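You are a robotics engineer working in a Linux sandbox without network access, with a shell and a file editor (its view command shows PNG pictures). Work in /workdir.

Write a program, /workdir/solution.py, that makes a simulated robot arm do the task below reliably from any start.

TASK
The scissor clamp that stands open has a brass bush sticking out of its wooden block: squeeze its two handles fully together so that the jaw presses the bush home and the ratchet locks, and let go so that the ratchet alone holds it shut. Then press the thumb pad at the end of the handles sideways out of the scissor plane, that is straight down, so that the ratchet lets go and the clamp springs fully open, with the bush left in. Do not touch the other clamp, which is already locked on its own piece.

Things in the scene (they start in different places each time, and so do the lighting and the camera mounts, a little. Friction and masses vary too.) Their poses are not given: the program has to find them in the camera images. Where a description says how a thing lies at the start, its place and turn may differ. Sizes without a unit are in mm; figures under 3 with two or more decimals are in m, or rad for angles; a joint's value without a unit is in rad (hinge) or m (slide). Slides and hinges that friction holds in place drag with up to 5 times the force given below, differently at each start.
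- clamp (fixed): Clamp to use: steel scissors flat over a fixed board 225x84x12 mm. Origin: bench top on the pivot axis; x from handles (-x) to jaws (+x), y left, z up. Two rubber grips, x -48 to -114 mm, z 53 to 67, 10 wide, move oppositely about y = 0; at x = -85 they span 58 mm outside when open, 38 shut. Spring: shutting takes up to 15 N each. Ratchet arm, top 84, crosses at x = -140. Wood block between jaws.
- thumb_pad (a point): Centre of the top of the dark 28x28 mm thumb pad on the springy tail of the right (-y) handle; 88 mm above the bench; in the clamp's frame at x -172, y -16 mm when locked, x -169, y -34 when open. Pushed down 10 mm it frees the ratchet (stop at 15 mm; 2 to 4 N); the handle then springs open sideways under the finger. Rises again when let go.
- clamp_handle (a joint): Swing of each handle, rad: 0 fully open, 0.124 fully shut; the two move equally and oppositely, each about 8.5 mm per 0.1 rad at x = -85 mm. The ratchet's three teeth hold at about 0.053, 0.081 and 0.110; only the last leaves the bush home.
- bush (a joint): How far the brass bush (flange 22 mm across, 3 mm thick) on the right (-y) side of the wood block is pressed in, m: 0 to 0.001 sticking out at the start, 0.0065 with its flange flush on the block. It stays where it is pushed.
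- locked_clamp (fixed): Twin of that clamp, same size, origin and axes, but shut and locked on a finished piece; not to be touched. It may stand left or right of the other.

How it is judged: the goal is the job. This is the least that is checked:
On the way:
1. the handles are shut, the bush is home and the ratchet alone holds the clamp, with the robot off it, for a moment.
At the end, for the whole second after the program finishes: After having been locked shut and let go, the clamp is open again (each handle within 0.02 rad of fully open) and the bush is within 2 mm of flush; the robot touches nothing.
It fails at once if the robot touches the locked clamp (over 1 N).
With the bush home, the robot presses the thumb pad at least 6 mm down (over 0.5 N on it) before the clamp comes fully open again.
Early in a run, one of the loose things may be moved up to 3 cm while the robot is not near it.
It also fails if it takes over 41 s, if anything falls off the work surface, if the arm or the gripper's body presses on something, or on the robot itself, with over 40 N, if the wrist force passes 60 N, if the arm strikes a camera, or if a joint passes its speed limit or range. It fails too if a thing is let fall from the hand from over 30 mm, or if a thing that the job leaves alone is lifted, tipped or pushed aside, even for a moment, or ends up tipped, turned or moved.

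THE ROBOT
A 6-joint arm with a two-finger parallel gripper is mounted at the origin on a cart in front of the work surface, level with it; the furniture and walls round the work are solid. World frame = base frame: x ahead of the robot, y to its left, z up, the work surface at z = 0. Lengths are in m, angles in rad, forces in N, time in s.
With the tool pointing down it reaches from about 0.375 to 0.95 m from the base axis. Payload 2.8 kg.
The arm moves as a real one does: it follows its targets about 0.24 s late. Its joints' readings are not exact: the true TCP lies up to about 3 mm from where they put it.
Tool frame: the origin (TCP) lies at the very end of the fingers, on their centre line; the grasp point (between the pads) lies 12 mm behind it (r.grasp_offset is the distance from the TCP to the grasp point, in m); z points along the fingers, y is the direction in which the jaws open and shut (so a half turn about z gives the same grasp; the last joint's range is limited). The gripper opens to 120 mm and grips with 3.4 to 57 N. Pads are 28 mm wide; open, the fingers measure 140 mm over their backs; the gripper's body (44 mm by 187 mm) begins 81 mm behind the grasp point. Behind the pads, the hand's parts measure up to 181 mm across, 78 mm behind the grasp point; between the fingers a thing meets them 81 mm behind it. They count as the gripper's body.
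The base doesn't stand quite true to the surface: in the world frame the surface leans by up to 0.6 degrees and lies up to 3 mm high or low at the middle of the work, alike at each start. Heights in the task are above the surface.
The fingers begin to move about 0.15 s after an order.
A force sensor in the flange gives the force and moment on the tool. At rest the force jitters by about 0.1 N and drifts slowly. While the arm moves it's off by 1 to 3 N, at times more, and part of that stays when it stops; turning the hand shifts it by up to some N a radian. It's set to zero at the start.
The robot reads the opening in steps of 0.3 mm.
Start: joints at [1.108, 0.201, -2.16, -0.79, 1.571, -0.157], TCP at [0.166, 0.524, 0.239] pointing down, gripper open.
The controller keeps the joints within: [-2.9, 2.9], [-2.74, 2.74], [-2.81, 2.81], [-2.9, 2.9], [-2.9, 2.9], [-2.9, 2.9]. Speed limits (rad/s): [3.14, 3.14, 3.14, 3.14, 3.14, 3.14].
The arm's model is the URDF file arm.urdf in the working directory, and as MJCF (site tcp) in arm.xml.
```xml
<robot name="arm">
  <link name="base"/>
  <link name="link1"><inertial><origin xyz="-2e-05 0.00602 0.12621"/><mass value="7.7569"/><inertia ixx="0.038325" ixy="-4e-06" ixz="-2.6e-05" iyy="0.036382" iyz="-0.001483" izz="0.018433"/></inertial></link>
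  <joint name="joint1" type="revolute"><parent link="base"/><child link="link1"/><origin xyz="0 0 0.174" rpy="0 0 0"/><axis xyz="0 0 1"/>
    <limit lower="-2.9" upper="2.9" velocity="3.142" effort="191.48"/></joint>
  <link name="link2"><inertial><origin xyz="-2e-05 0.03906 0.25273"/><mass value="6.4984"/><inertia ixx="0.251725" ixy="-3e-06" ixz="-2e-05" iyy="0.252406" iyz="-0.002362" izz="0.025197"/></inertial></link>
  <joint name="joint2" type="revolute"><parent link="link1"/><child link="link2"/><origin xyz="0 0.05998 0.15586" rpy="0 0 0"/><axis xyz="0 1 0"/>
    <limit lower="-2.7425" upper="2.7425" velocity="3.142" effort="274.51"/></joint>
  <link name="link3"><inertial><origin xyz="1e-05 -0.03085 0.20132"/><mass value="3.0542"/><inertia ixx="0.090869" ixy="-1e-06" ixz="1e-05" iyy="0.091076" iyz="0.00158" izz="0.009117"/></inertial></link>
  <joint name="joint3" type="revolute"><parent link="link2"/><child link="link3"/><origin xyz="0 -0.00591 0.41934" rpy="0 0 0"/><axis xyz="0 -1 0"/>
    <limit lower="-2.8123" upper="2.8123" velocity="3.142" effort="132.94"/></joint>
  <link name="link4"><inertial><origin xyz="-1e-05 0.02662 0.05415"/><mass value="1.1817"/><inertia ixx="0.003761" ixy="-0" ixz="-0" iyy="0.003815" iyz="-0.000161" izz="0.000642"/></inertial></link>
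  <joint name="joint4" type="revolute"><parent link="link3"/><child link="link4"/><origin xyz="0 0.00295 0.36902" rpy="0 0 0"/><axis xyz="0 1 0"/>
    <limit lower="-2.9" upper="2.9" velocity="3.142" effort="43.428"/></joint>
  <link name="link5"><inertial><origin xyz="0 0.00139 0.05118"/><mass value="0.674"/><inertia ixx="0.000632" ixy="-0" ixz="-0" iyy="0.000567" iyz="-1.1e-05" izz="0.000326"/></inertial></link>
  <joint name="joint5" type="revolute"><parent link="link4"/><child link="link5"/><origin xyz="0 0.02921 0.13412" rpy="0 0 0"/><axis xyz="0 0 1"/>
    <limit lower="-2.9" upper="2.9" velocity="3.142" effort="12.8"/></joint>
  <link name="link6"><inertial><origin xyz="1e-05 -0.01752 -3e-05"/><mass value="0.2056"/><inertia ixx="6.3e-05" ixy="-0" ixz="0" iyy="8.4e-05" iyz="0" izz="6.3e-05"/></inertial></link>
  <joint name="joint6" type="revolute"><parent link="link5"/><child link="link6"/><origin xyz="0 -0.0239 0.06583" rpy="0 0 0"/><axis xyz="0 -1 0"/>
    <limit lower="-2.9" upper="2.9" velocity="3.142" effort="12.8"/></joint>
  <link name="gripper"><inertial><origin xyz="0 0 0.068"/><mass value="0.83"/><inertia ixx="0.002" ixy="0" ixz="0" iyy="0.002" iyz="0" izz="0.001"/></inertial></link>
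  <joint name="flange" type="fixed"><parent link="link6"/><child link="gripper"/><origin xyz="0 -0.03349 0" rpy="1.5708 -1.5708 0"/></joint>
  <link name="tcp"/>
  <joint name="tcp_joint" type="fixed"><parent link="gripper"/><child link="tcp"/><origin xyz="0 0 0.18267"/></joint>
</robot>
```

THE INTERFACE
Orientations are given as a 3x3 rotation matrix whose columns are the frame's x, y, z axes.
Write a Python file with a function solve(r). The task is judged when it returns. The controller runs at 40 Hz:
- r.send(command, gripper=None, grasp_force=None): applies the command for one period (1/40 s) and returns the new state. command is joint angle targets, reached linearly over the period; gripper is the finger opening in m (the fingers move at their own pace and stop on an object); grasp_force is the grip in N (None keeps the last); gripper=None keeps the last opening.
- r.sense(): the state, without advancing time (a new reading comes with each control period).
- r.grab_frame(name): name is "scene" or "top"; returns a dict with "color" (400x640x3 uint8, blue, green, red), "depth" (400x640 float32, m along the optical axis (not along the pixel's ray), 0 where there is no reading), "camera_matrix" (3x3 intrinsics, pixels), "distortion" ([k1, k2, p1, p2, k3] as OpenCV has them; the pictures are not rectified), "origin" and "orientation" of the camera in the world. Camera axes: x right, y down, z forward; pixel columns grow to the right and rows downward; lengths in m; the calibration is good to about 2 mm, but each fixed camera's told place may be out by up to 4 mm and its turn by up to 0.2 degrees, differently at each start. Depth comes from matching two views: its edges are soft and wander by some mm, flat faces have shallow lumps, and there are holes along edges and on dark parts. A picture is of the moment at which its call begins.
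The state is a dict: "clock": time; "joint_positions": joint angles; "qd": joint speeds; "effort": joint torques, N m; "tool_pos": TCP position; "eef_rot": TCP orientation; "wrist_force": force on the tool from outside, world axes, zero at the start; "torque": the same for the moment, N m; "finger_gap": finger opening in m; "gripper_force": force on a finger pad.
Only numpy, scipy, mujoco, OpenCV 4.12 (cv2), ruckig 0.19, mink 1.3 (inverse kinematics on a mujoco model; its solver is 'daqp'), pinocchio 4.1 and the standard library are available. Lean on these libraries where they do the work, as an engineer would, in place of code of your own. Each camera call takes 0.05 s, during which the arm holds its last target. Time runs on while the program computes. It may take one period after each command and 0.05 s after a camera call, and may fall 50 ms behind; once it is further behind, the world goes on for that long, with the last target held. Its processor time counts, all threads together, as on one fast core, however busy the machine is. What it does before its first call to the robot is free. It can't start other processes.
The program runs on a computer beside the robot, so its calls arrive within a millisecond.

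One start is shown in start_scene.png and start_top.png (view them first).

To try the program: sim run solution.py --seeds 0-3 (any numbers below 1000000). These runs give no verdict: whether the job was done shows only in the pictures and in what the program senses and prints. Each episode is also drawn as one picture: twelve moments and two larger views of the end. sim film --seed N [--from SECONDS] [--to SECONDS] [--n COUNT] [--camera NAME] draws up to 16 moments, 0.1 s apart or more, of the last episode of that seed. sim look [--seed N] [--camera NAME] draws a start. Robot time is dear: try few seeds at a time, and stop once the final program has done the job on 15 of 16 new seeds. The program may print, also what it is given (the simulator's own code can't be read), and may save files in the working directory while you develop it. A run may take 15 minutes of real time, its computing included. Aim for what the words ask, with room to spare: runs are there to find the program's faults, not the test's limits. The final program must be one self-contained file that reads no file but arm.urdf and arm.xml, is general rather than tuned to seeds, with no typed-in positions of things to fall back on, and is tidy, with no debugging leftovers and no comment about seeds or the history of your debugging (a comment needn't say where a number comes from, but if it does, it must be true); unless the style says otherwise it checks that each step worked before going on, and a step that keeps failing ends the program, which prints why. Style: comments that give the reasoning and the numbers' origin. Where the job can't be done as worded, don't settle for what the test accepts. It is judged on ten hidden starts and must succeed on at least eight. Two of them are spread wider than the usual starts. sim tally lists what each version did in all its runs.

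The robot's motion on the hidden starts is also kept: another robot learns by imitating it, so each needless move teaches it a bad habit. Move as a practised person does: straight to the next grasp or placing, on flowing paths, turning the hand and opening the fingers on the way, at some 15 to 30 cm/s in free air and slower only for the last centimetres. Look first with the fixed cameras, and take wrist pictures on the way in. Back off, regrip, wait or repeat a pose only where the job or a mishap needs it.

View /workdir/start_scene.png

View /workdir/start_top.png

```bash
cd /workdir; ls -la; cat arm.xml; sim --help; nproc
```

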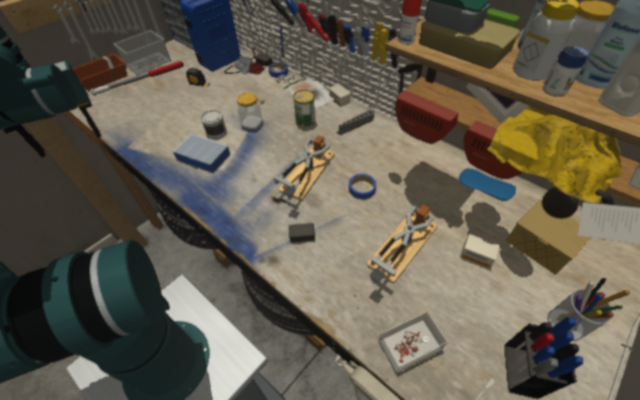

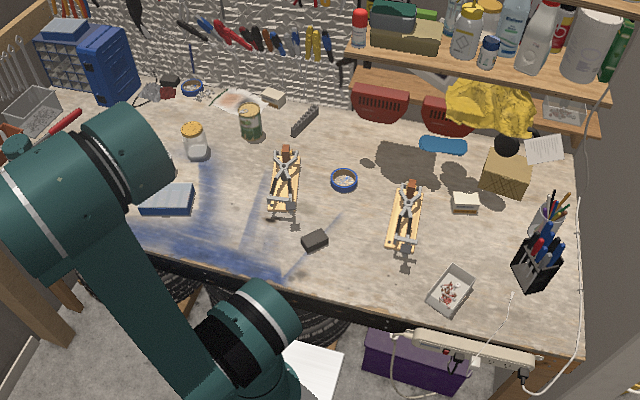

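```text
total 832
drwxr-xr-x  3 agent agent   4096 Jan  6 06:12 .
drwxr-xr-x 23 root  root    4096 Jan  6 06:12 ..
-rw-r--r--  1 agent agent   3051 Jan  1  1970 arm.urdf
-rw-r--r--  1 agent agent   2091 Jan  1  1970 arm.xml
drwxr-xr-x  2 agent agent   4096 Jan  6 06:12 pics
-rw-r--r--  1 agent agent 337575 Jan  1  1970 start_scene.png
-rw-r--r--  1 agent agent 488272 Jan  1  1970 start_top.png
<mujoco model="arm">
  <compiler angle="radian" eulerseq="XYZ"/>
  <worldbody>
    <body name="link1" pos="0 0 0.174" euler="0 0 0">
      <joint name="joint1" axis="0 0 1" range="-2.9 2.9" armature="3.19"/>
      <inertial pos="-2e-05 0.00602 0.12621" mass="7.7569" fullinertia="0.038325 0.036382 0.018433 -4e-06 -2.6e-05 -0.001483"/>
      <body name="link2" pos="0 0.05998 0.15586" euler="0 0 0">
        <joint name="joint2" axis="0 1 0" range="-2.7425 2.7425" armature="5.22"/>
        <inertial pos="-2e-05 0.03906 0.25273" mass="6.4984" fullinertia="0.251725 0.252406 0.025197 -3e-06 -2e-05 -0.002362"/>
        <body name="link3" pos="0 -0.00591 0.41934" euler="0 0 0">
          <joint name="joint3" axis="0 -1 0" range="-2.8123 2.8123" armature="1.76"/>
          <inertial pos="1e-05 -0.03085 0.20132" mass="3.0542" fullinertia="0.090869 0.091076 0.009117 -1e-06 1e-05 0.00158"/>
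          <body name="link4" pos="0 0.00295 0.36902" euler="0 0 0">
            <joint name="joint4" axis="0 1 0" range="-2.9 2.9" armature="0.224"/>
            <inertial pos="-1e-05 0.02662 0.05415" mass="1.1817" fullinertia="0.003761 0.003815 0.000642 -0 -0 -0.000161"/>
            <body name="link5" pos="0 0.02921 0.13412" euler="0 0 0">
              <joint name="joint5" axis="0 0 1" range="-2.9 2.9" armature="0.0714"/>
              <inertial pos="0 0.00139 0.05118" mass="0.674" fullinertia="0.000632 0.000567 0.000326 -0 -0 -1.1e-05"/>
              <body name="link6" pos="0 -0.0239 0.06583" euler="0 0 0">
                <joint name="joint6" axis="0 -1 0" range="-2.9 2.9" armature="0.0624"/>
                <inertial pos="1e-05 -0.01752 -3e-05" mass="0.2056" fullinertia="6.3e-05 8.4e-05 6.3e-05 -0 0 0"/>
                <body name="gripper" pos="0 -0.03349 0" euler="1.5708 -1.5708 0">
                  <inertial pos="0 0 0.068" mass="0.83" diaginertia="0.002 0.002 0.001"/>
                  <site name="tcp" pos="0 0 0.18267"/>
                </body>
              </body>
            </body>
          </body>
        </body>
      </body>
    </body>
  </worldbody>
</mujoco>usage: sim [-h] {run,look,film,tally} ...

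positional arguments:
  {run,look,film,tally}

options:
  -h, --help            show this help message and exit
4
```

```bash
cd /workdir; sim run --help; sim look --help; sim film --help; ls pics; python -c "import matplotlib; print(1)"; python -c "import mujoco; print(mujoco.__version__)"
```

```text
usage: sim run [-h] [--seeds SEEDS] [--film] program

positional arguments:
  program

options:
  -h, --help     show this help message and exit
  --seeds SEEDS
  --film
usage: sim look [-h] [--seed SEED] [--camera CAMERA]

options:
  -h, --help       show this help message and exit
  --seed SEED
  --camera CAMERA
usage: sim film [-h] [--seed SEED] [--from START] [--to STOP] [--n N]
                [--camera CAMERA]

options:
  -h, --help       show this help message and exit
  --seed SEED
  --from START
  --to STOP
  --n N
  --camera CAMERA
3.10.0
Traceback (most recent call last):
  File "<string>", line 1, in <module>
    import matplotlib; print(1)
    ^^^^^^^^^^^^^^^^^
ModuleNotFoundError: No module named 'matplotlib'
```

```bash
cd /workdir; mkdir -p data; cat > grab.py <<'E'
import numpy as np, pickle, os, time
def solve(r):
    s=r.sense()
    out={'s':s}
    for n in ('top','scene'):
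        out[n]=[r.grab_frame(n) for i in range(3)]
    k=len(os.listdir('data'))
    pickle.dump(out,open('data/g%d_%d.pkl'%(int(time.time()*1000)%10**9,os.getpid()),'wb'))
    print(s)
    for n in ('top','scene'):
        f=out[n][0]; print(n,f['origin'],f['camera_matrix'],f['distortion'])
E
sim run grab.py --seeds 0-0; ls data pics
```

```text
seed 0: ran (1.6 s)
  peaks (forces smoothed over 0.04 s; joint_speed as a share of its limit): {'wrist_N': 0.25, 'joint_speed': 0.0}
  printed:
    {'clock': 0.0, 'joint_positions': array([ 1.10761751,  0.20095101, -2.16697888, -0.7856769 ,  1.57083556,
           -0.15740684]), 'qd': array([ 0.00106593, -0.00056563, -0.00426798, -0.00069088, -0.00319609,
            0.00015683]), 'effort': array([-1.26214498e-01, -4.13547128e+01,  1.52698767e+01, -3.80993998e+00,
           -4.21931020e-03,  3.86744358e-03]), 'tool_pos': array([0.16355473, 0.52051137, 0.23444605]), 'eef_rot': array([[ 0.30100051,  0.95361005, -0.00515376],
           [ 0.95355693, -0.30103903, -0.0102318 ],
           [-0.01130863, -0.00183463, -0.99993437]]), 'wrist_force': array([0., 0., 0.]), 'torque': array([-8.38386177e-05, -1.17963614e-03,  7.13574167e-04]), 'gripper_force': 0.0, 'finger_gap': 0.12008}
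    top [-0.25236259 -0.21297412  1.11229193] [[473.98325765   0.         324.22414126]
     [  0.         473.98325765 200.41078269]
     [  0.           0.           1.        ]] [-0.13997529  0.          0.          0.          0.        ]
    scene [ 0.08247912 -0.41098272  0.79339115] [[353.29183624   0.         323.97759542]
     [  0.         353.29183624 204.99953005]
     [  0.           0.           1.        ]] [0.01071858 0.         0.         0.         0.        ]
1 run
data:
g215981332_935.pkl

pics:
```

```bash
cd /workdir; sim run grab.py --seeds 1-7 | grep -E "seed|top|scene"; ls data pics . ; sim look --seed 1
```

```text
seed 1: ran (1.6 s)
    top [-0.25012845 -0.22442726  1.10941405] [[473.98325765   0.         324.22414126]
    scene [ 0.09780948 -0.39317023  0.79784601] [[353.29183624   0.         323.97759542]
seed 2: ran (1.6 s)
    top [-0.26546523 -0.23092536  1.13614915] [[473.98325765   0.         324.22414126]
    scene [ 0.07851243 -0.41286638  0.80399287] [[353.29183624   0.         323.97759542]
seed 3: ran (1.6 s)
    top [-0.25000767 -0.23148833  1.13140561] [[473.98325765   0.         324.22414126]
    scene [ 0.08743675 -0.40163123  0.80803435] [[353.29183624   0.         323.97759542]
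seed 4: ran (1.6 s)
    top [-0.24836223 -0.2259368   1.10688026] [[473.98325765   0.         324.22414126]
    scene [ 0.09419129 -0.39018987  0.81772362] [[353.29183624   0.         323.97759542]
seed 5: ran (1.6 s)
    top [-0.27441165 -0.22531254  1.13644087] [[473.98325765   0.         324.22414126]
    scene [ 0.08843858 -0.38458183  0.7953887 ] [[353.29183624   0.         323.97759542]
seed 6: ran (1.6 s)
    top [-0.26575009 -0.24453684  1.13591187] [[473.98325765   0.         324.22414126]
    scene [ 0.0998731  -0.38472739  0.818862  ] [[353.29183624   0.         323.97759542]
seed 7: ran (1.6 s)
    top [-0.24832633 -0.21445465  1.1055814 ] [[473.98325765   0.         324.22414126]
    scene [ 0.06907441 -0.40597022  0.79166239] [[353.29183624   0.         323.97759542]
.:
arm.urdf
arm.xml
data
grab.py
pics
start_scene.png
start_top.png

data:
g215981332_935.pkl
g215999399_969.pkl
g215999580_967.pkl
g215999609_968.pkl
g216001032_966.pkl
g216011654_1000.pkl
g216012506_1003.pkl
g216012978_1006.pkl

pics:
picture: /workdir/pics/look_1.png
```

```bash
cd /workdir; cat > viz.py <<'E'
import numpy as np,cv2,pickle,glob
def load():
    ox=[-0.25236259,-0.25012845,-0.26546523,-0.25000767,-0.24836223,-0.27441165,-0.26575009,-0.24832633]
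    D={}
    for p in glob.glob('data/g*.pkl'):
        d=pickle.load(open(p,'rb'))
        k=np.argmin(np.abs(np.array(ox)-d['top'][0]['origin'][0])); D[int(k)]=d
    return D
def cloud(f):
    h,w=f['depth'].shape
    uv=np.stack(np.meshgrid(np.arange(w),np.arange(h)),-1).reshape(-1,1,2).astype(np.float64)
    n=cv2.undistortPoints(uv,np.array(f['camera_matrix']),np.array(f['distortion'])).reshape(h,w,2)
    p=np.dstack([n,np.ones((h,w))])*f['depth'][...,None]
    return p@np.array(f['orientation']).T+f['origin']
def proj(f,P):
    c=(P-f['origin'])@np.array(f['orientation'])
    n=c[...,:2]/c[...,2:]
    r2=(n**2).sum(-1,keepdims=True);K=np.array(f['camera_matrix'])
    return n*(1+f['distortion'][0]*r2)*K[0,0]+K[:2,2]
def ortho(f,z,x0=.3,x1=.95,y0=-.45,y1=.45,res=.001):
    X,Y=np.meshgrid(np.arange(x1,x0,-res),np.arange(y1,y0,-res),indexing='ij')
    uv=proj(f,np.dstack([X,Y,X*0+z])).astype(np.float32)
    return cv2.remap(f['color'],uv[...,0],uv[...,1],cv2.INTER_CUBIC)
if __name__=='__main__':
    D=load()
    for n in('top','scene'):
        im=[ortho(D[k][n][0],.012,res=.0014) for k in range(8)]
        cv2.imwrite(f'pics/o_{n}.png',np.vstack([np.hstack(im[i:i+3] ) for i in (0,3)]+[np.hstack(im[6:]+[im[0]*0])]))
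    f=D[0]['top'][0]
    a=cv2.resize(f['color'][130:280,240:450],None,fx=6,fy=6,interpolation=cv2.INTER_CUBIC)
    z=cloud(f)[...,2]; zc=cv2.applyColorMap(np.clip((z+.01)/.11*255,0,255).astype(np.uint8),cv2.COLORMAP_TURBO); zc[f['depth']==0]=0
    cv2.imwrite('pics/z.png',np.vstack([a,cv2.resize(zc[130:280,240:450],None,fx=6,fy=6,interpolation=0)]))
    f=D[0]['scene'][0]
    a=cv2.resize(f['color'][125:305,255:465],None,fx=6,fy=6,interpolation=cv2.INTER_CUBIC)
    z=cloud(f)[...,2]; zc=cv2.applyColorMap(np.clip((z+.01)/.11*255,0,255).astype(np.uint8),cv2.COLORMAP_TURBO); zc[f['depth']==0]=0
    cv2.imwrite('pics/z2.png',np.vstack([a,cv2.resize(zc[125:305,255:465],None,fx=6,fy=6,interpolation=0)]))
E
python viz.py
```

View /workdir/pics/o_top.png

View /workdir/pics/z.png

View /workdir/pics/z2.png

View /workdir/pics/look_1.png

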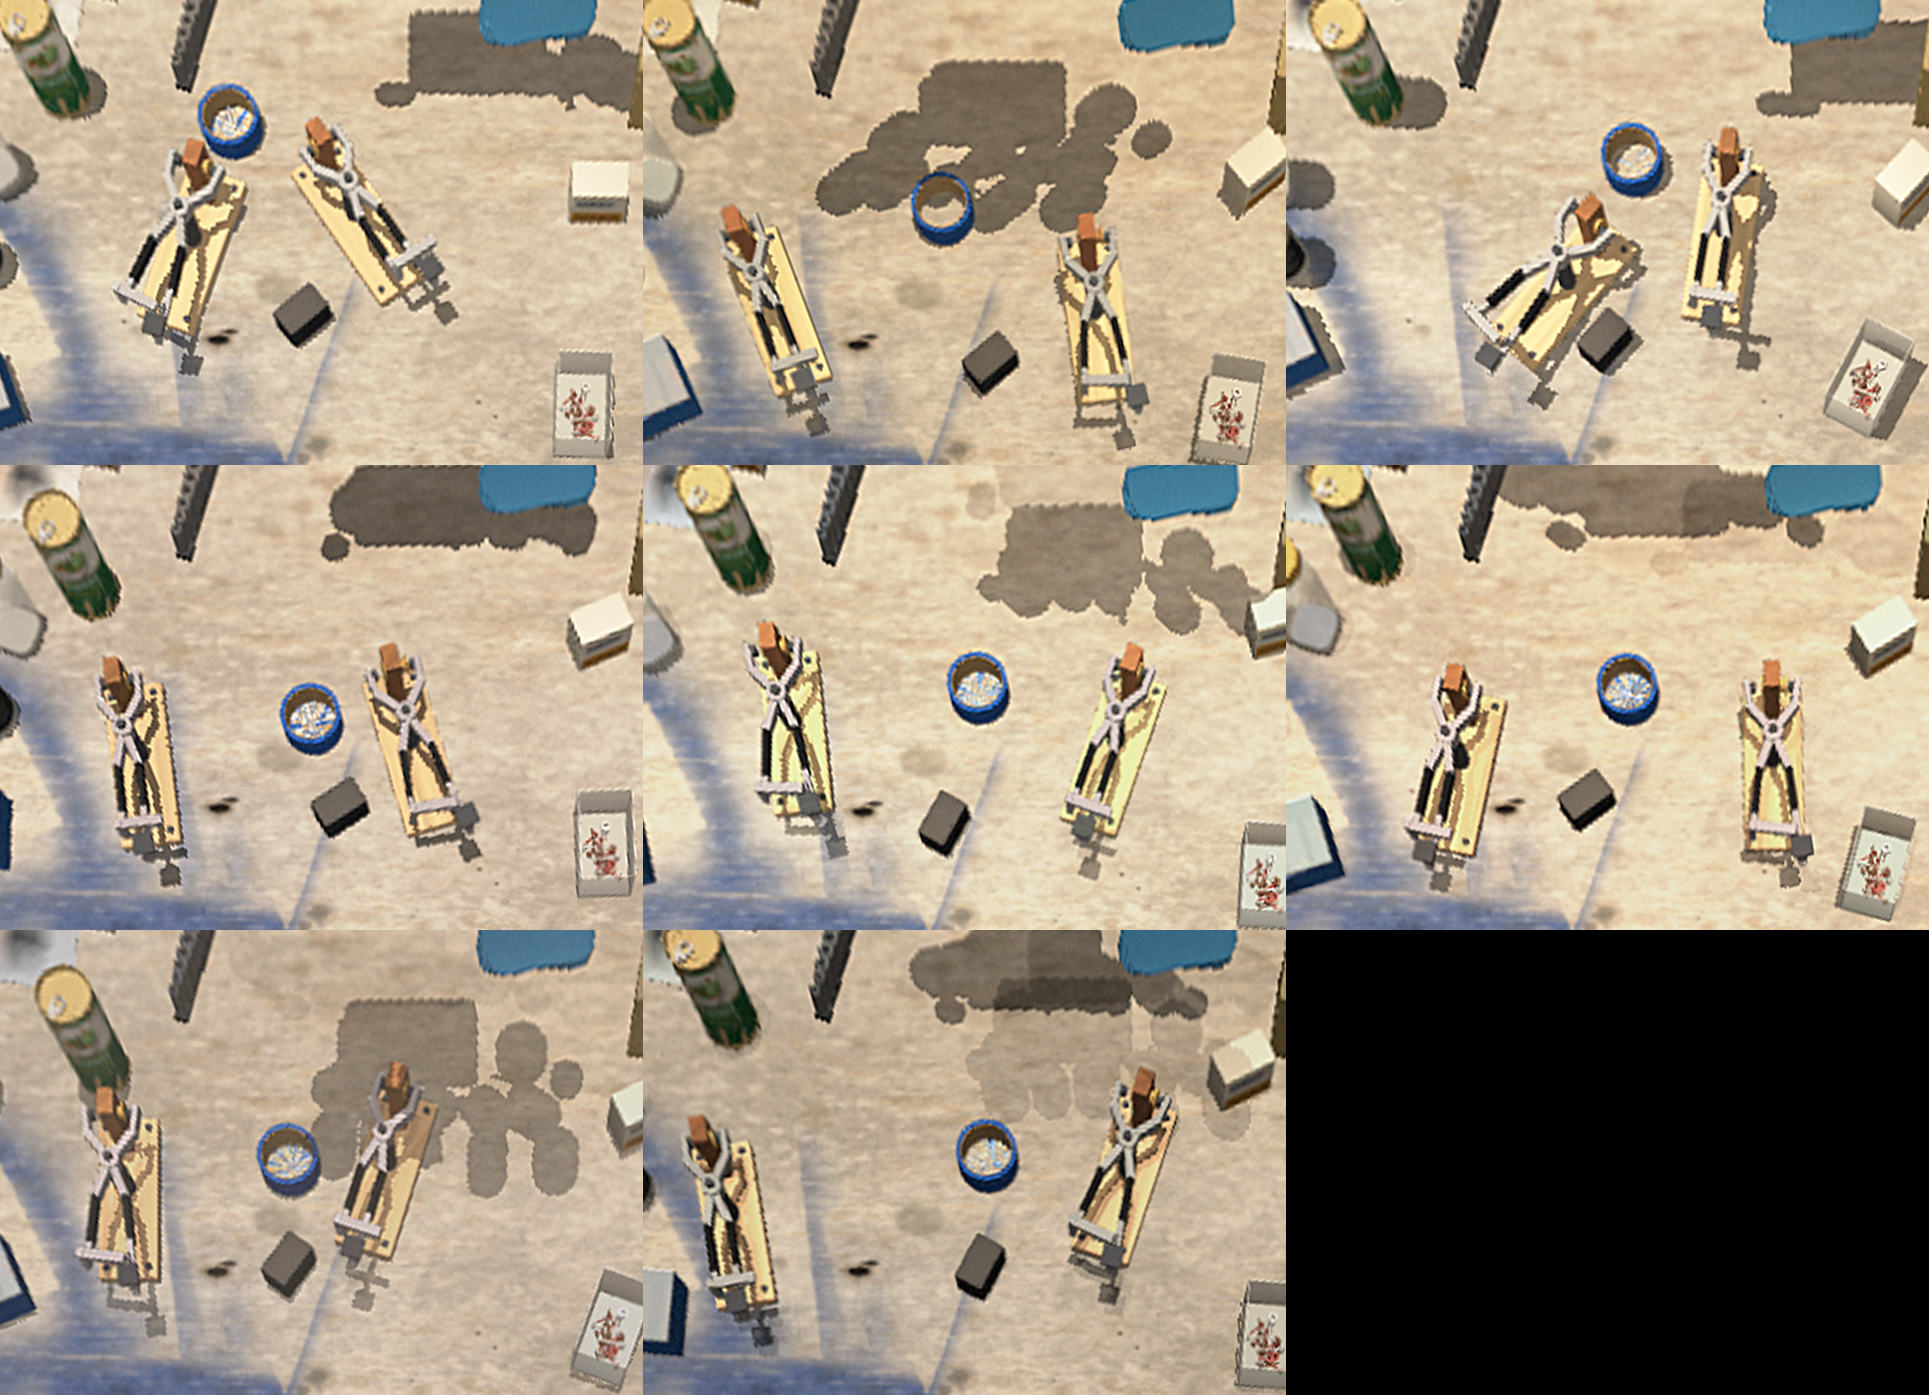

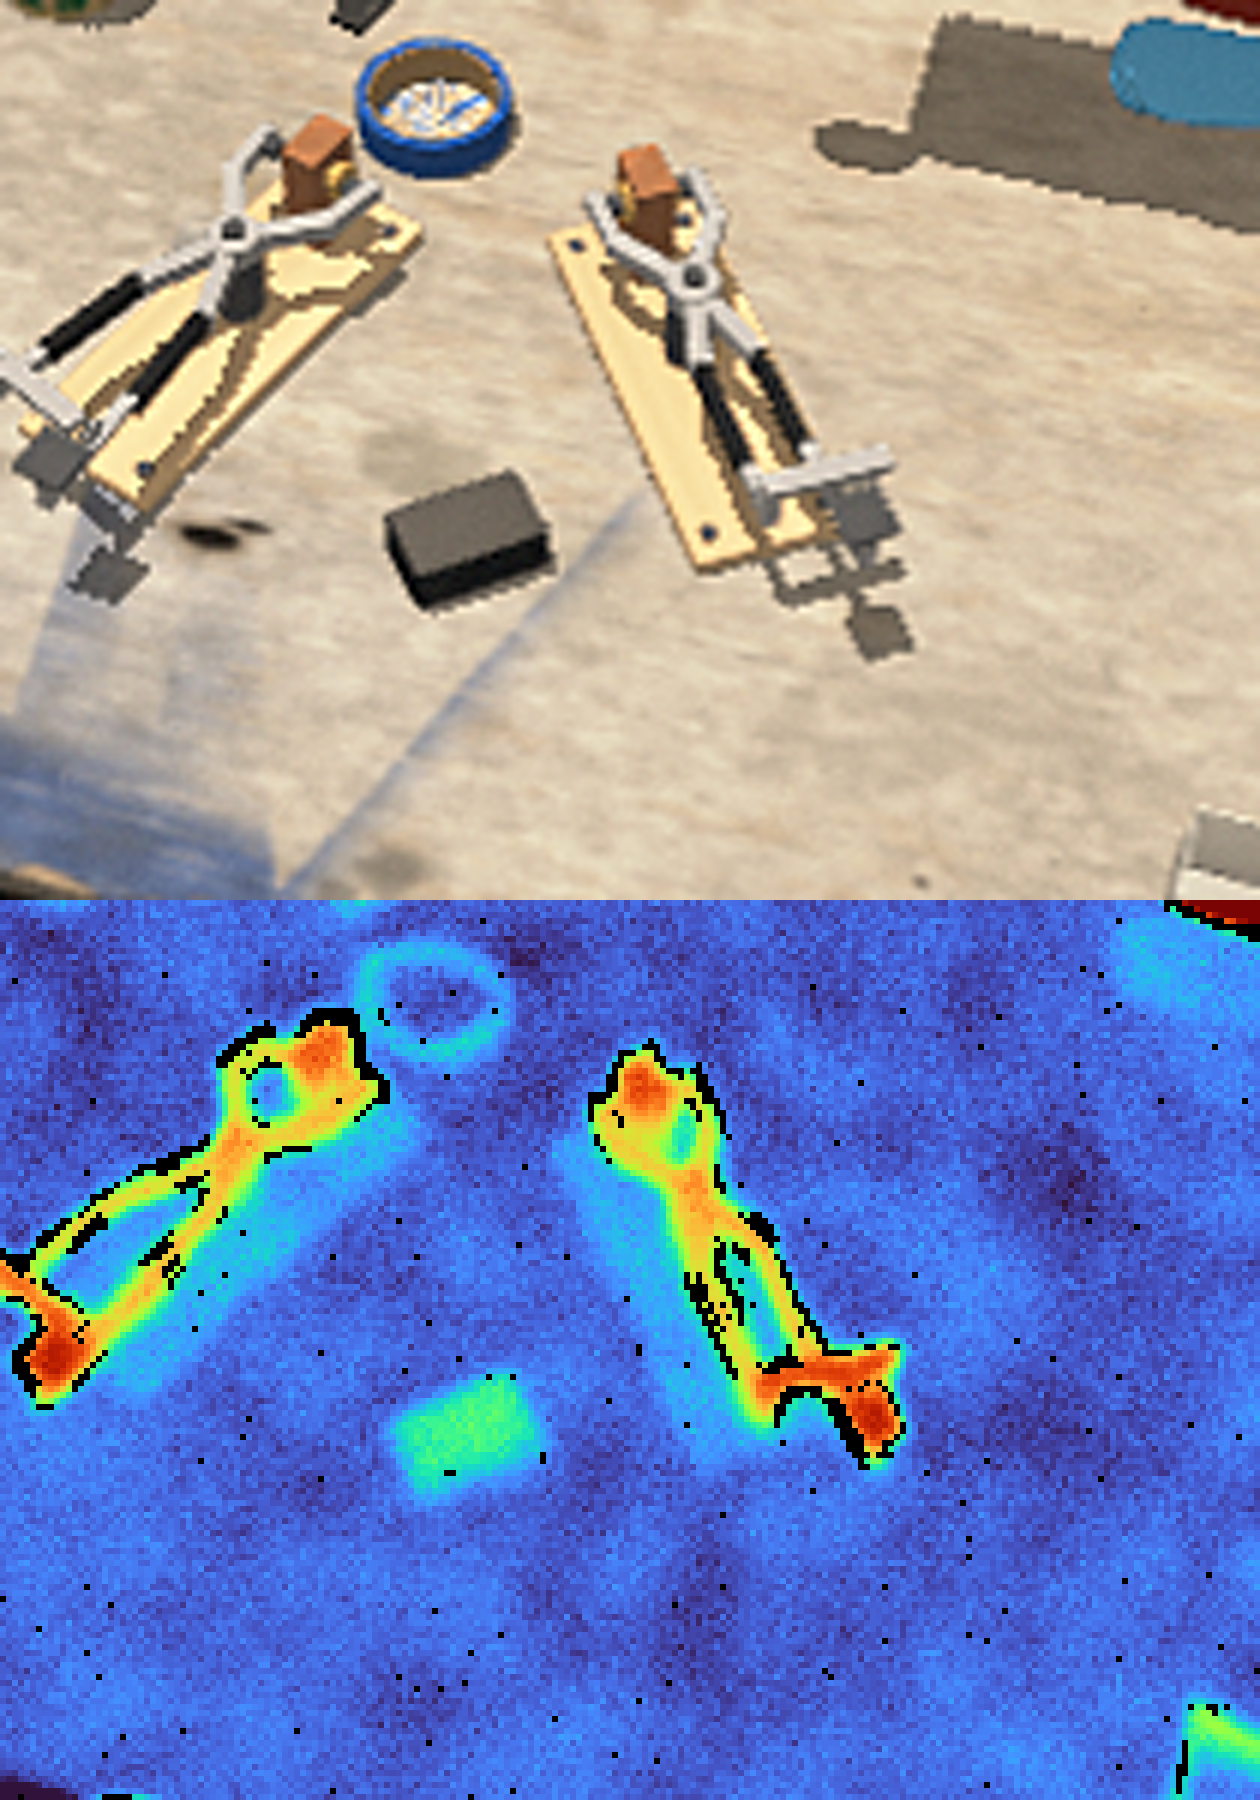

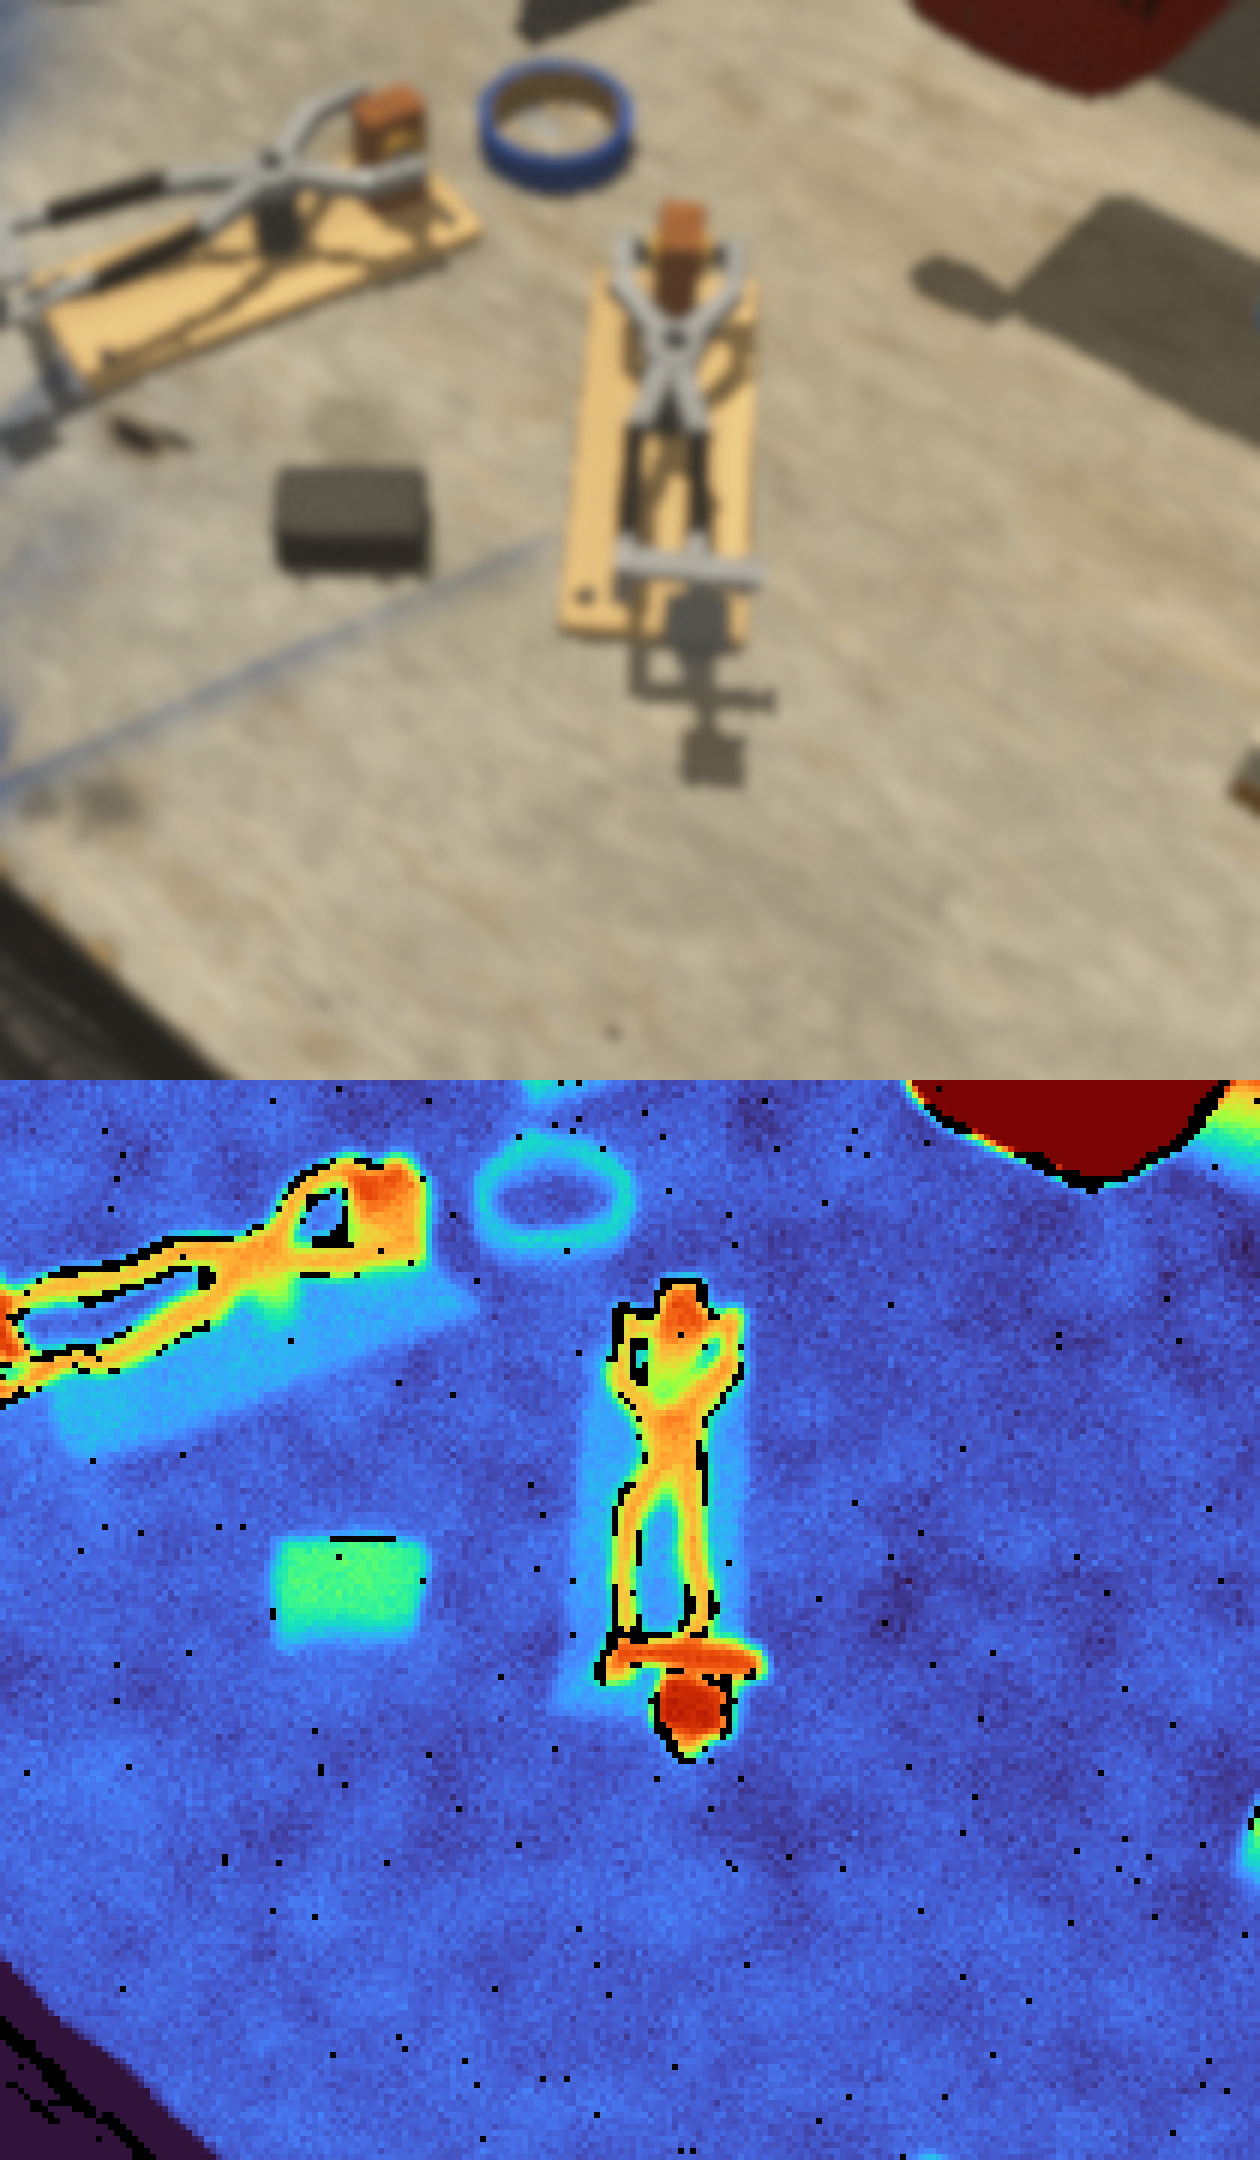

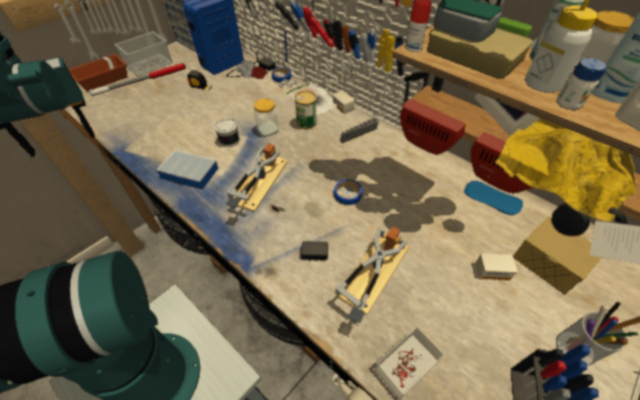

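```bash
cd /workdir; cat > m1.py <<'E'
from viz import *
from scipy.optimize import minimize
from scipy.ndimage import map_coordinates
import time
D=load()
def rot(a): return np.array([[np.cos(a),-np.sin(a)],[np.sin(a),np.cos(a)]])
RES=.004;X0,Y0=.25,-.55;NX,NY=180,275
def coarse(fr):
    occ=np.zeros((NX,NY),np.float32)
    for f in fr:
        P=cloud(f)[f['depth']>0]; P=P[(P[:,2]>.045)&(P[:,2]<.105)]
        i=((P[:,0]-X0)/RES).round().astype(int);j=((P[:,1]-Y0)/RES).round().astype(int)
        k=(i>=0)&(i<NX)&(j>=0)&(j<NY); occ[i[k],j[k]]=1
    best=np.full((NX,NY),-9.);ba=best*0
    for a in np.radians(np.arange(-180,180,5)):
        T=np.zeros((101,101),np.float32)
        segs=[[(-140,28),(-45,17),(0,0),(30,-25),(55,-22)],[(-170,-25),(-140,-28),(-45,-17),(0,0),(30,25),(55,22)],[(-140,28),(-140,-40)],[(40,0),(60,0)]]
        pl=[((np.array(s)@rot(a).T)/4+50)[:,::-1].round().astype(np.int32) for s in segs]
        cv2.polylines(T,pl,False,-.35,13);cv2.polylines(T,pl,False,0,7);cv2.polylines(T,pl,False,1,3)
        s=cv2.filter2D(occ,-1,T/T[T>0].sum(),borderType=cv2.BORDER_CONSTANT)
        ba[s>best]=a;best=np.maximum(best,s)
    out=[]
    for k in range(3):
        i,j=np.unravel_index(best.argmax(),best.shape); out.append((X0+i*RES,Y0+j*RES,ba[i,j],best[i,j])); 
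        best[max(i-45,0):i+45,max(j-22,0):j+22]=-9
    return out
def local(f,p,z,res=.0005):
    X,Y=np.meshgrid(np.arange(.1,-.21,-res),np.arange(.07,-.07,-res),indexing='ij')
    W=np.dstack([X,Y])@rot(p[2]).T+p[:2]
    uv=proj(f,np.dstack([W,X*0+z])).astype(np.float32)
    return cv2.remap(f['color'],uv[...,0],uv[...,1],cv2.INTER_CUBIC)
if __name__=='__main__':
  ims=[];C={}
  for k in range(8):
    o=coarse([D[k]['top'][0],D[k]['scene'][0]]);print(k,np.round(o,3).tolist()); C[k]=o[:2]
    ims+=[local(D[k]['top'][0],np.array(p),.066) for p in o[:2]]
    for n in('top','scene'):
        f=D[k][n][0];P=cloud(f)[f['depth']>0];P=P[(abs(P[:,2])<.009)&(abs(P[:,0]-.6)<.2)&(abs(P[:,1])<.35)]
        print('   ',n,np.linalg.lstsq(np.c_[P[:,0]-.6,P[:,1],P[:,0]*0+1],P[:,2],rcond=None)[0].round(4))
  pickle.dump(C,open('C.pkl','wb'))
  cv2.imwrite('pics/l.png',np.vstack([np.hstack(ims[:8]),np.hstack(ims[8:])]))
E
python m1.py
```

View /workdir/pics/l.png

```text
0 [[0.618, 0.182, -0.349, 0.686], [0.65, -0.046, 0.611, 0.666], [0.782, -0.402, 1.833, 0.508]]
    top [-0.0051 -0.0004  0.0023]
    scene [-0.0047  0.0031  0.0017]
1 [[0.526, -0.182, 0.175, 0.75], [0.534, 0.274, 0.349, 0.679], [0.81, -0.498, -0.873, 0.528]]
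    top [-0.0081  0.0028 -0.0035]
    scene [-0.0027  0.0027  0.0013]
2 [[0.558, 0.058, -0.698, 0.756], [0.626, -0.158, -0.175, 0.661], [0.786, -0.402, 1.833, 0.522]]
    top [-0.0055 -0.002   0.0013]
    scene [-0.0033  0.0026 -0.    ]
3 [[0.57, -0.122, 0.262, 0.729], [0.55, 0.262, 0.087, 0.654], [0.81, -0.498, -0.96, 0.546]]
    top [-0.0073 -0.0025  0.0009]
    scene [-0.0035  0.0011 -0.0017]
4 [[0.602, 0.246, 0.087, 0.651], [0.574, -0.21, -0.349, 0.624], [0.786, -0.406, 1.833, 0.51]]
    top [-0.0041 -0.0003 -0.0039]
    scene [-0.0068  0.0007 -0.0016]
5 [[0.55, -0.23, 0.0, 0.726], [0.542, 0.21, -0.262, 0.632], [0.806, -0.49, -0.96, 0.534]]
    top [-0.0059 -0.0004 -0.0039]
    scene [-0.0037  0.0001  0.0002]
6 [[0.594, 0.274, 0.0, 0.687], [0.63, -0.094, -0.349, 0.658], [0.714, -0.45, 2.967, 0.613]]
    top [-0.0027 -0.0049  0.0019]
    scene [-0.0012  0.0006  0.0026]
7 [[0.618, -0.23, -0.349, 0.77], [0.558, 0.33, 0.087, 0.639], [0.77, -0.41, 2.007, 0.614]]
    top [0.0018 0.0008 0.0019]
    scene [-0.0037  0.001  -0.0025]
```

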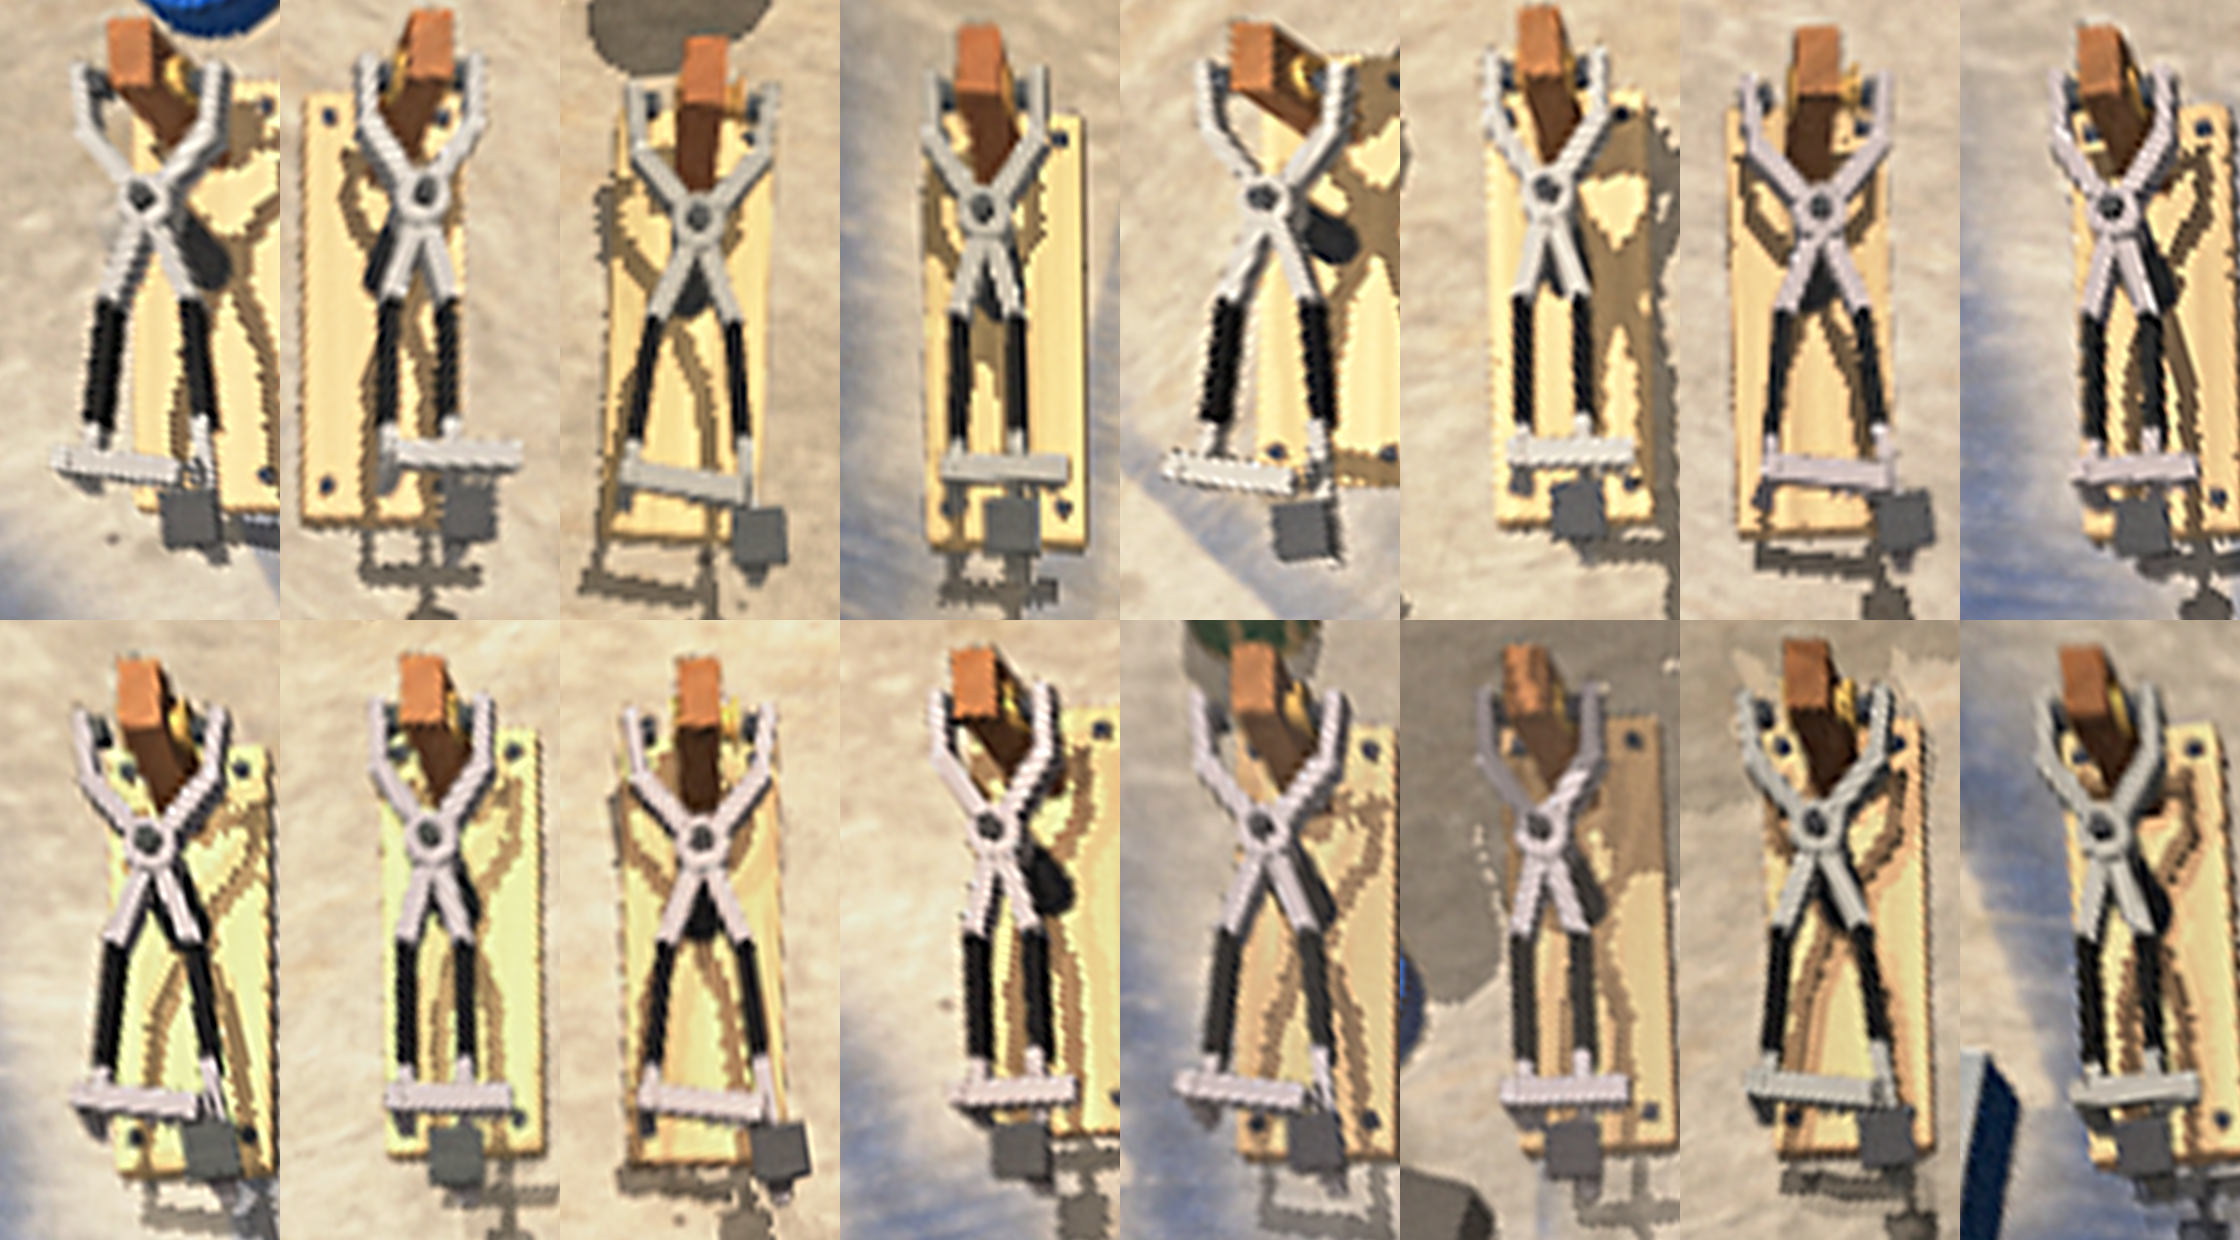

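```bash
cd /workdir; cat > m2.py <<'E'
from m1 import *
C=pickle.load(open('C.pkl','rb'))
def grid(xs,ys,z,side,val): return [(x,y*(side or 1),z,side,val) for x in xs for y in ys]
M=[]
for s in(1,-1):
    xs=np.arange(-110,-50,4.)
    M+=grid(xs,[11,14,17],60,s,0)+grid(xs,[1,27],60,s,.8)
    M+=grid([-43,-40,-37],[10,13],65,s,1)+grid([-119,-122],[12.5,15.5],65,s,1)
    M+=[(x,s*-x*.31,65,s,1) for x in range(-34,-12,4)]
M+=grid([-143,-140,-137],np.arange(-34,20,6),84,1,1)
M+=grid(np.arange(-182,-161,5),np.arange(3.6,24,5),88,-1,.3)
M+=grid([-2,0,2],[-2,0,2],69,0,.2)+[(9.5*np.cos(a),9.5*np.sin(a),67,0,1) for a in np.arange(16)*np.pi/8]
M=np.array(M,float);M[:,:3]/=1000
def plane(f):
    P=cloud(f)[f['depth']>0];P=P[(abs(P[:,2])<.02)&(abs(P[:,0]-.6)<.2)&(abs(P[:,1])<.35)]
    A=np.c_[P[:,:2],P[:,0]*0+1];k=np.ones(len(P),bool)
    for t in(.01,.006,.005):
        c=np.linalg.lstsq(A[k],P[k,2],rcond=None)[0];k=abs(A@c-P[:,2])<t
    return c
def pts(p,pl):
    a=p[2]-M[:,3]*(.124-p[3]);c,s=np.cos(a),np.sin(a)
    x=p[0]+c*M[:,0]-s*M[:,1];y=p[1]+s*M[:,0]+c*M[:,1]
    return np.c_[x,y,M[:,2]+pl[0]*x+pl[1]*y+pl[2]]
def fit(f,p0,pl):
    g=cv2.cvtColor(f['color'],cv2.COLOR_BGR2GRAY).astype(np.float32);res=[]
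    for h in(0,.11):
        p=np.r_[p0[:3],h]
        for sg in(1.5,.7):
            gs=cv2.GaussianBlur(g,(0,0),sg)
            def cost(p):
                uv=proj(f,pts(p,pl));v=map_coordinates(gs,uv.T[::-1],order=1)
                return -np.corrcoef(v,M[:,4])[0,1]
            r=minimize(cost,p,method='Nelder-Mead',options=dict(initial_simplex=np.vstack([p,p+np.diag([.004,.004,.04,.03])]),xatol=5e-4,fatol=1e-4));p=r.x
        res.append(np.r_[p,-r.fun])
    return res
ims=[]
for k in range(8):
  for p0 in C[k]:
    o=[]
    for n in('top','scene'):
        f=D[k][n][0];pl=plane(f);t=time.time();r=fit(f,np.array(p0),pl);b=max(r,key=lambda x:x[4]);o.append(b)
        im=local(f,b,.066+pl@[b[0],b[1],1])
        ims.append((n,b[3]>.055,f,b,pl))
    print(k,o[0].round(3),o[1][3:].round(3),'diff',((o[0]-o[1])[:3]*1000).round(1),'coarse',((o[0][:3]-p0[:3])*1000).round(0),round(time.time()-t,2))
out=[]
for z in(.066,.084):
 for n in('top','scene'):
  for st in(False,True):
    a=np.mean([local(f,b,z+pl@[b[0],b[1],1]) for nn,s,f,b,pl in ims if nn==n and s==st],0).astype(np.uint8)
    a[::40,::4]=(0,0,255);a[::4,20::40]=(0,0,255);out.append(a)
cv2.imwrite('pics/l.png',np.hstack(out))
E
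python m2.py
```

View /workdir/pics/l.png

```text
0 [ 0.617  0.18  -0.338 -0.002  0.956] [-0.004  0.951] diff [ 5.3 -0.6 -1.8] coarse [-1. -2. 11.] 0.11
0 [ 0.653 -0.045  0.589  0.122  0.949] [0.122 0.823] diff [  5.   -2.  -39.7] coarse [  3.   1. -22.] 0.1
1 [ 0.521 -0.182  0.134  0.003  0.918] [0.016 0.9  ] diff [ -1.2   3.4 -11.3] coarse [ -5.  -0. -41.] 0.1
1 [0.532 0.272 0.364 0.112 0.913] [0.109 0.942] diff [-1.6  6.5 -5. ] coarse [-2. -2. 15.] 0.1
2 [ 0.556  0.056 -0.704  0.001  0.967] [-0.008  0.956] diff [ 7.1 -2.7 -6.7] coarse [-2. -2. -6.] 0.1
2 [ 0.629 -0.162 -0.144  0.107  0.938] [0.107 0.928] diff [ 5.7 -4.3 -6.2] coarse [ 3. -4. 31.] 0.1
3 [ 0.565 -0.124  0.275  0.015  0.917] [-0.001  0.888] diff [ -3.   -4.6 -31.2] coarse [-5. -2. 13.] 0.1
3 [0.546 0.256 0.13  0.124 0.919] [0.095 0.947] diff [-1.  -1.5  4.9] coarse [-4. -6. 43.] 0.11
4 [0.597 0.244 0.128 0.007 0.933] [0.005 0.929] diff [ 1.5 -3.7  2.8] coarse [-5. -2. 40.] 0.1
4 [ 0.57  -0.212 -0.327  0.112  0.953] [0.115 0.942] diff [ -2.2  -3.7 -12.6] coarse [-4. -2. 22.] 0.11
5 [ 0.544 -0.231  0.018  0.006  0.951] [0.012 0.942] diff [ -1.5  -2.5 -16. ] coarse [-6. -1. 18.] 0.1
5 [ 0.541  0.207 -0.198  0.117  0.963] [0.116 0.964] diff [ 1.8 -0.3  1.2] coarse [-1. -3. 64.] 0.09
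6 [0.59  0.272 0.015 0.001 0.956] [0.    0.938] diff [0.4 1.  9.6] coarse [-4. -2. 15.] 0.1
6 [ 0.625 -0.094 -0.3    0.114  0.953] [0.11  0.941] diff [ -1.2  -1.7 -11.5] coarse [-5.  0. 49.] 0.1
7 [ 0.616 -0.227 -0.308  0.001  0.937] [0.002 0.928] diff [ 1.9  0.6 -2.5] coarse [-2.  3. 41.] 0.12
7 [0.552 0.328 0.17  0.113 0.933] [0.12  0.956] diff [  2.1   1.9 -15.5] coarse [-6. -2. 82.] 0.08
```

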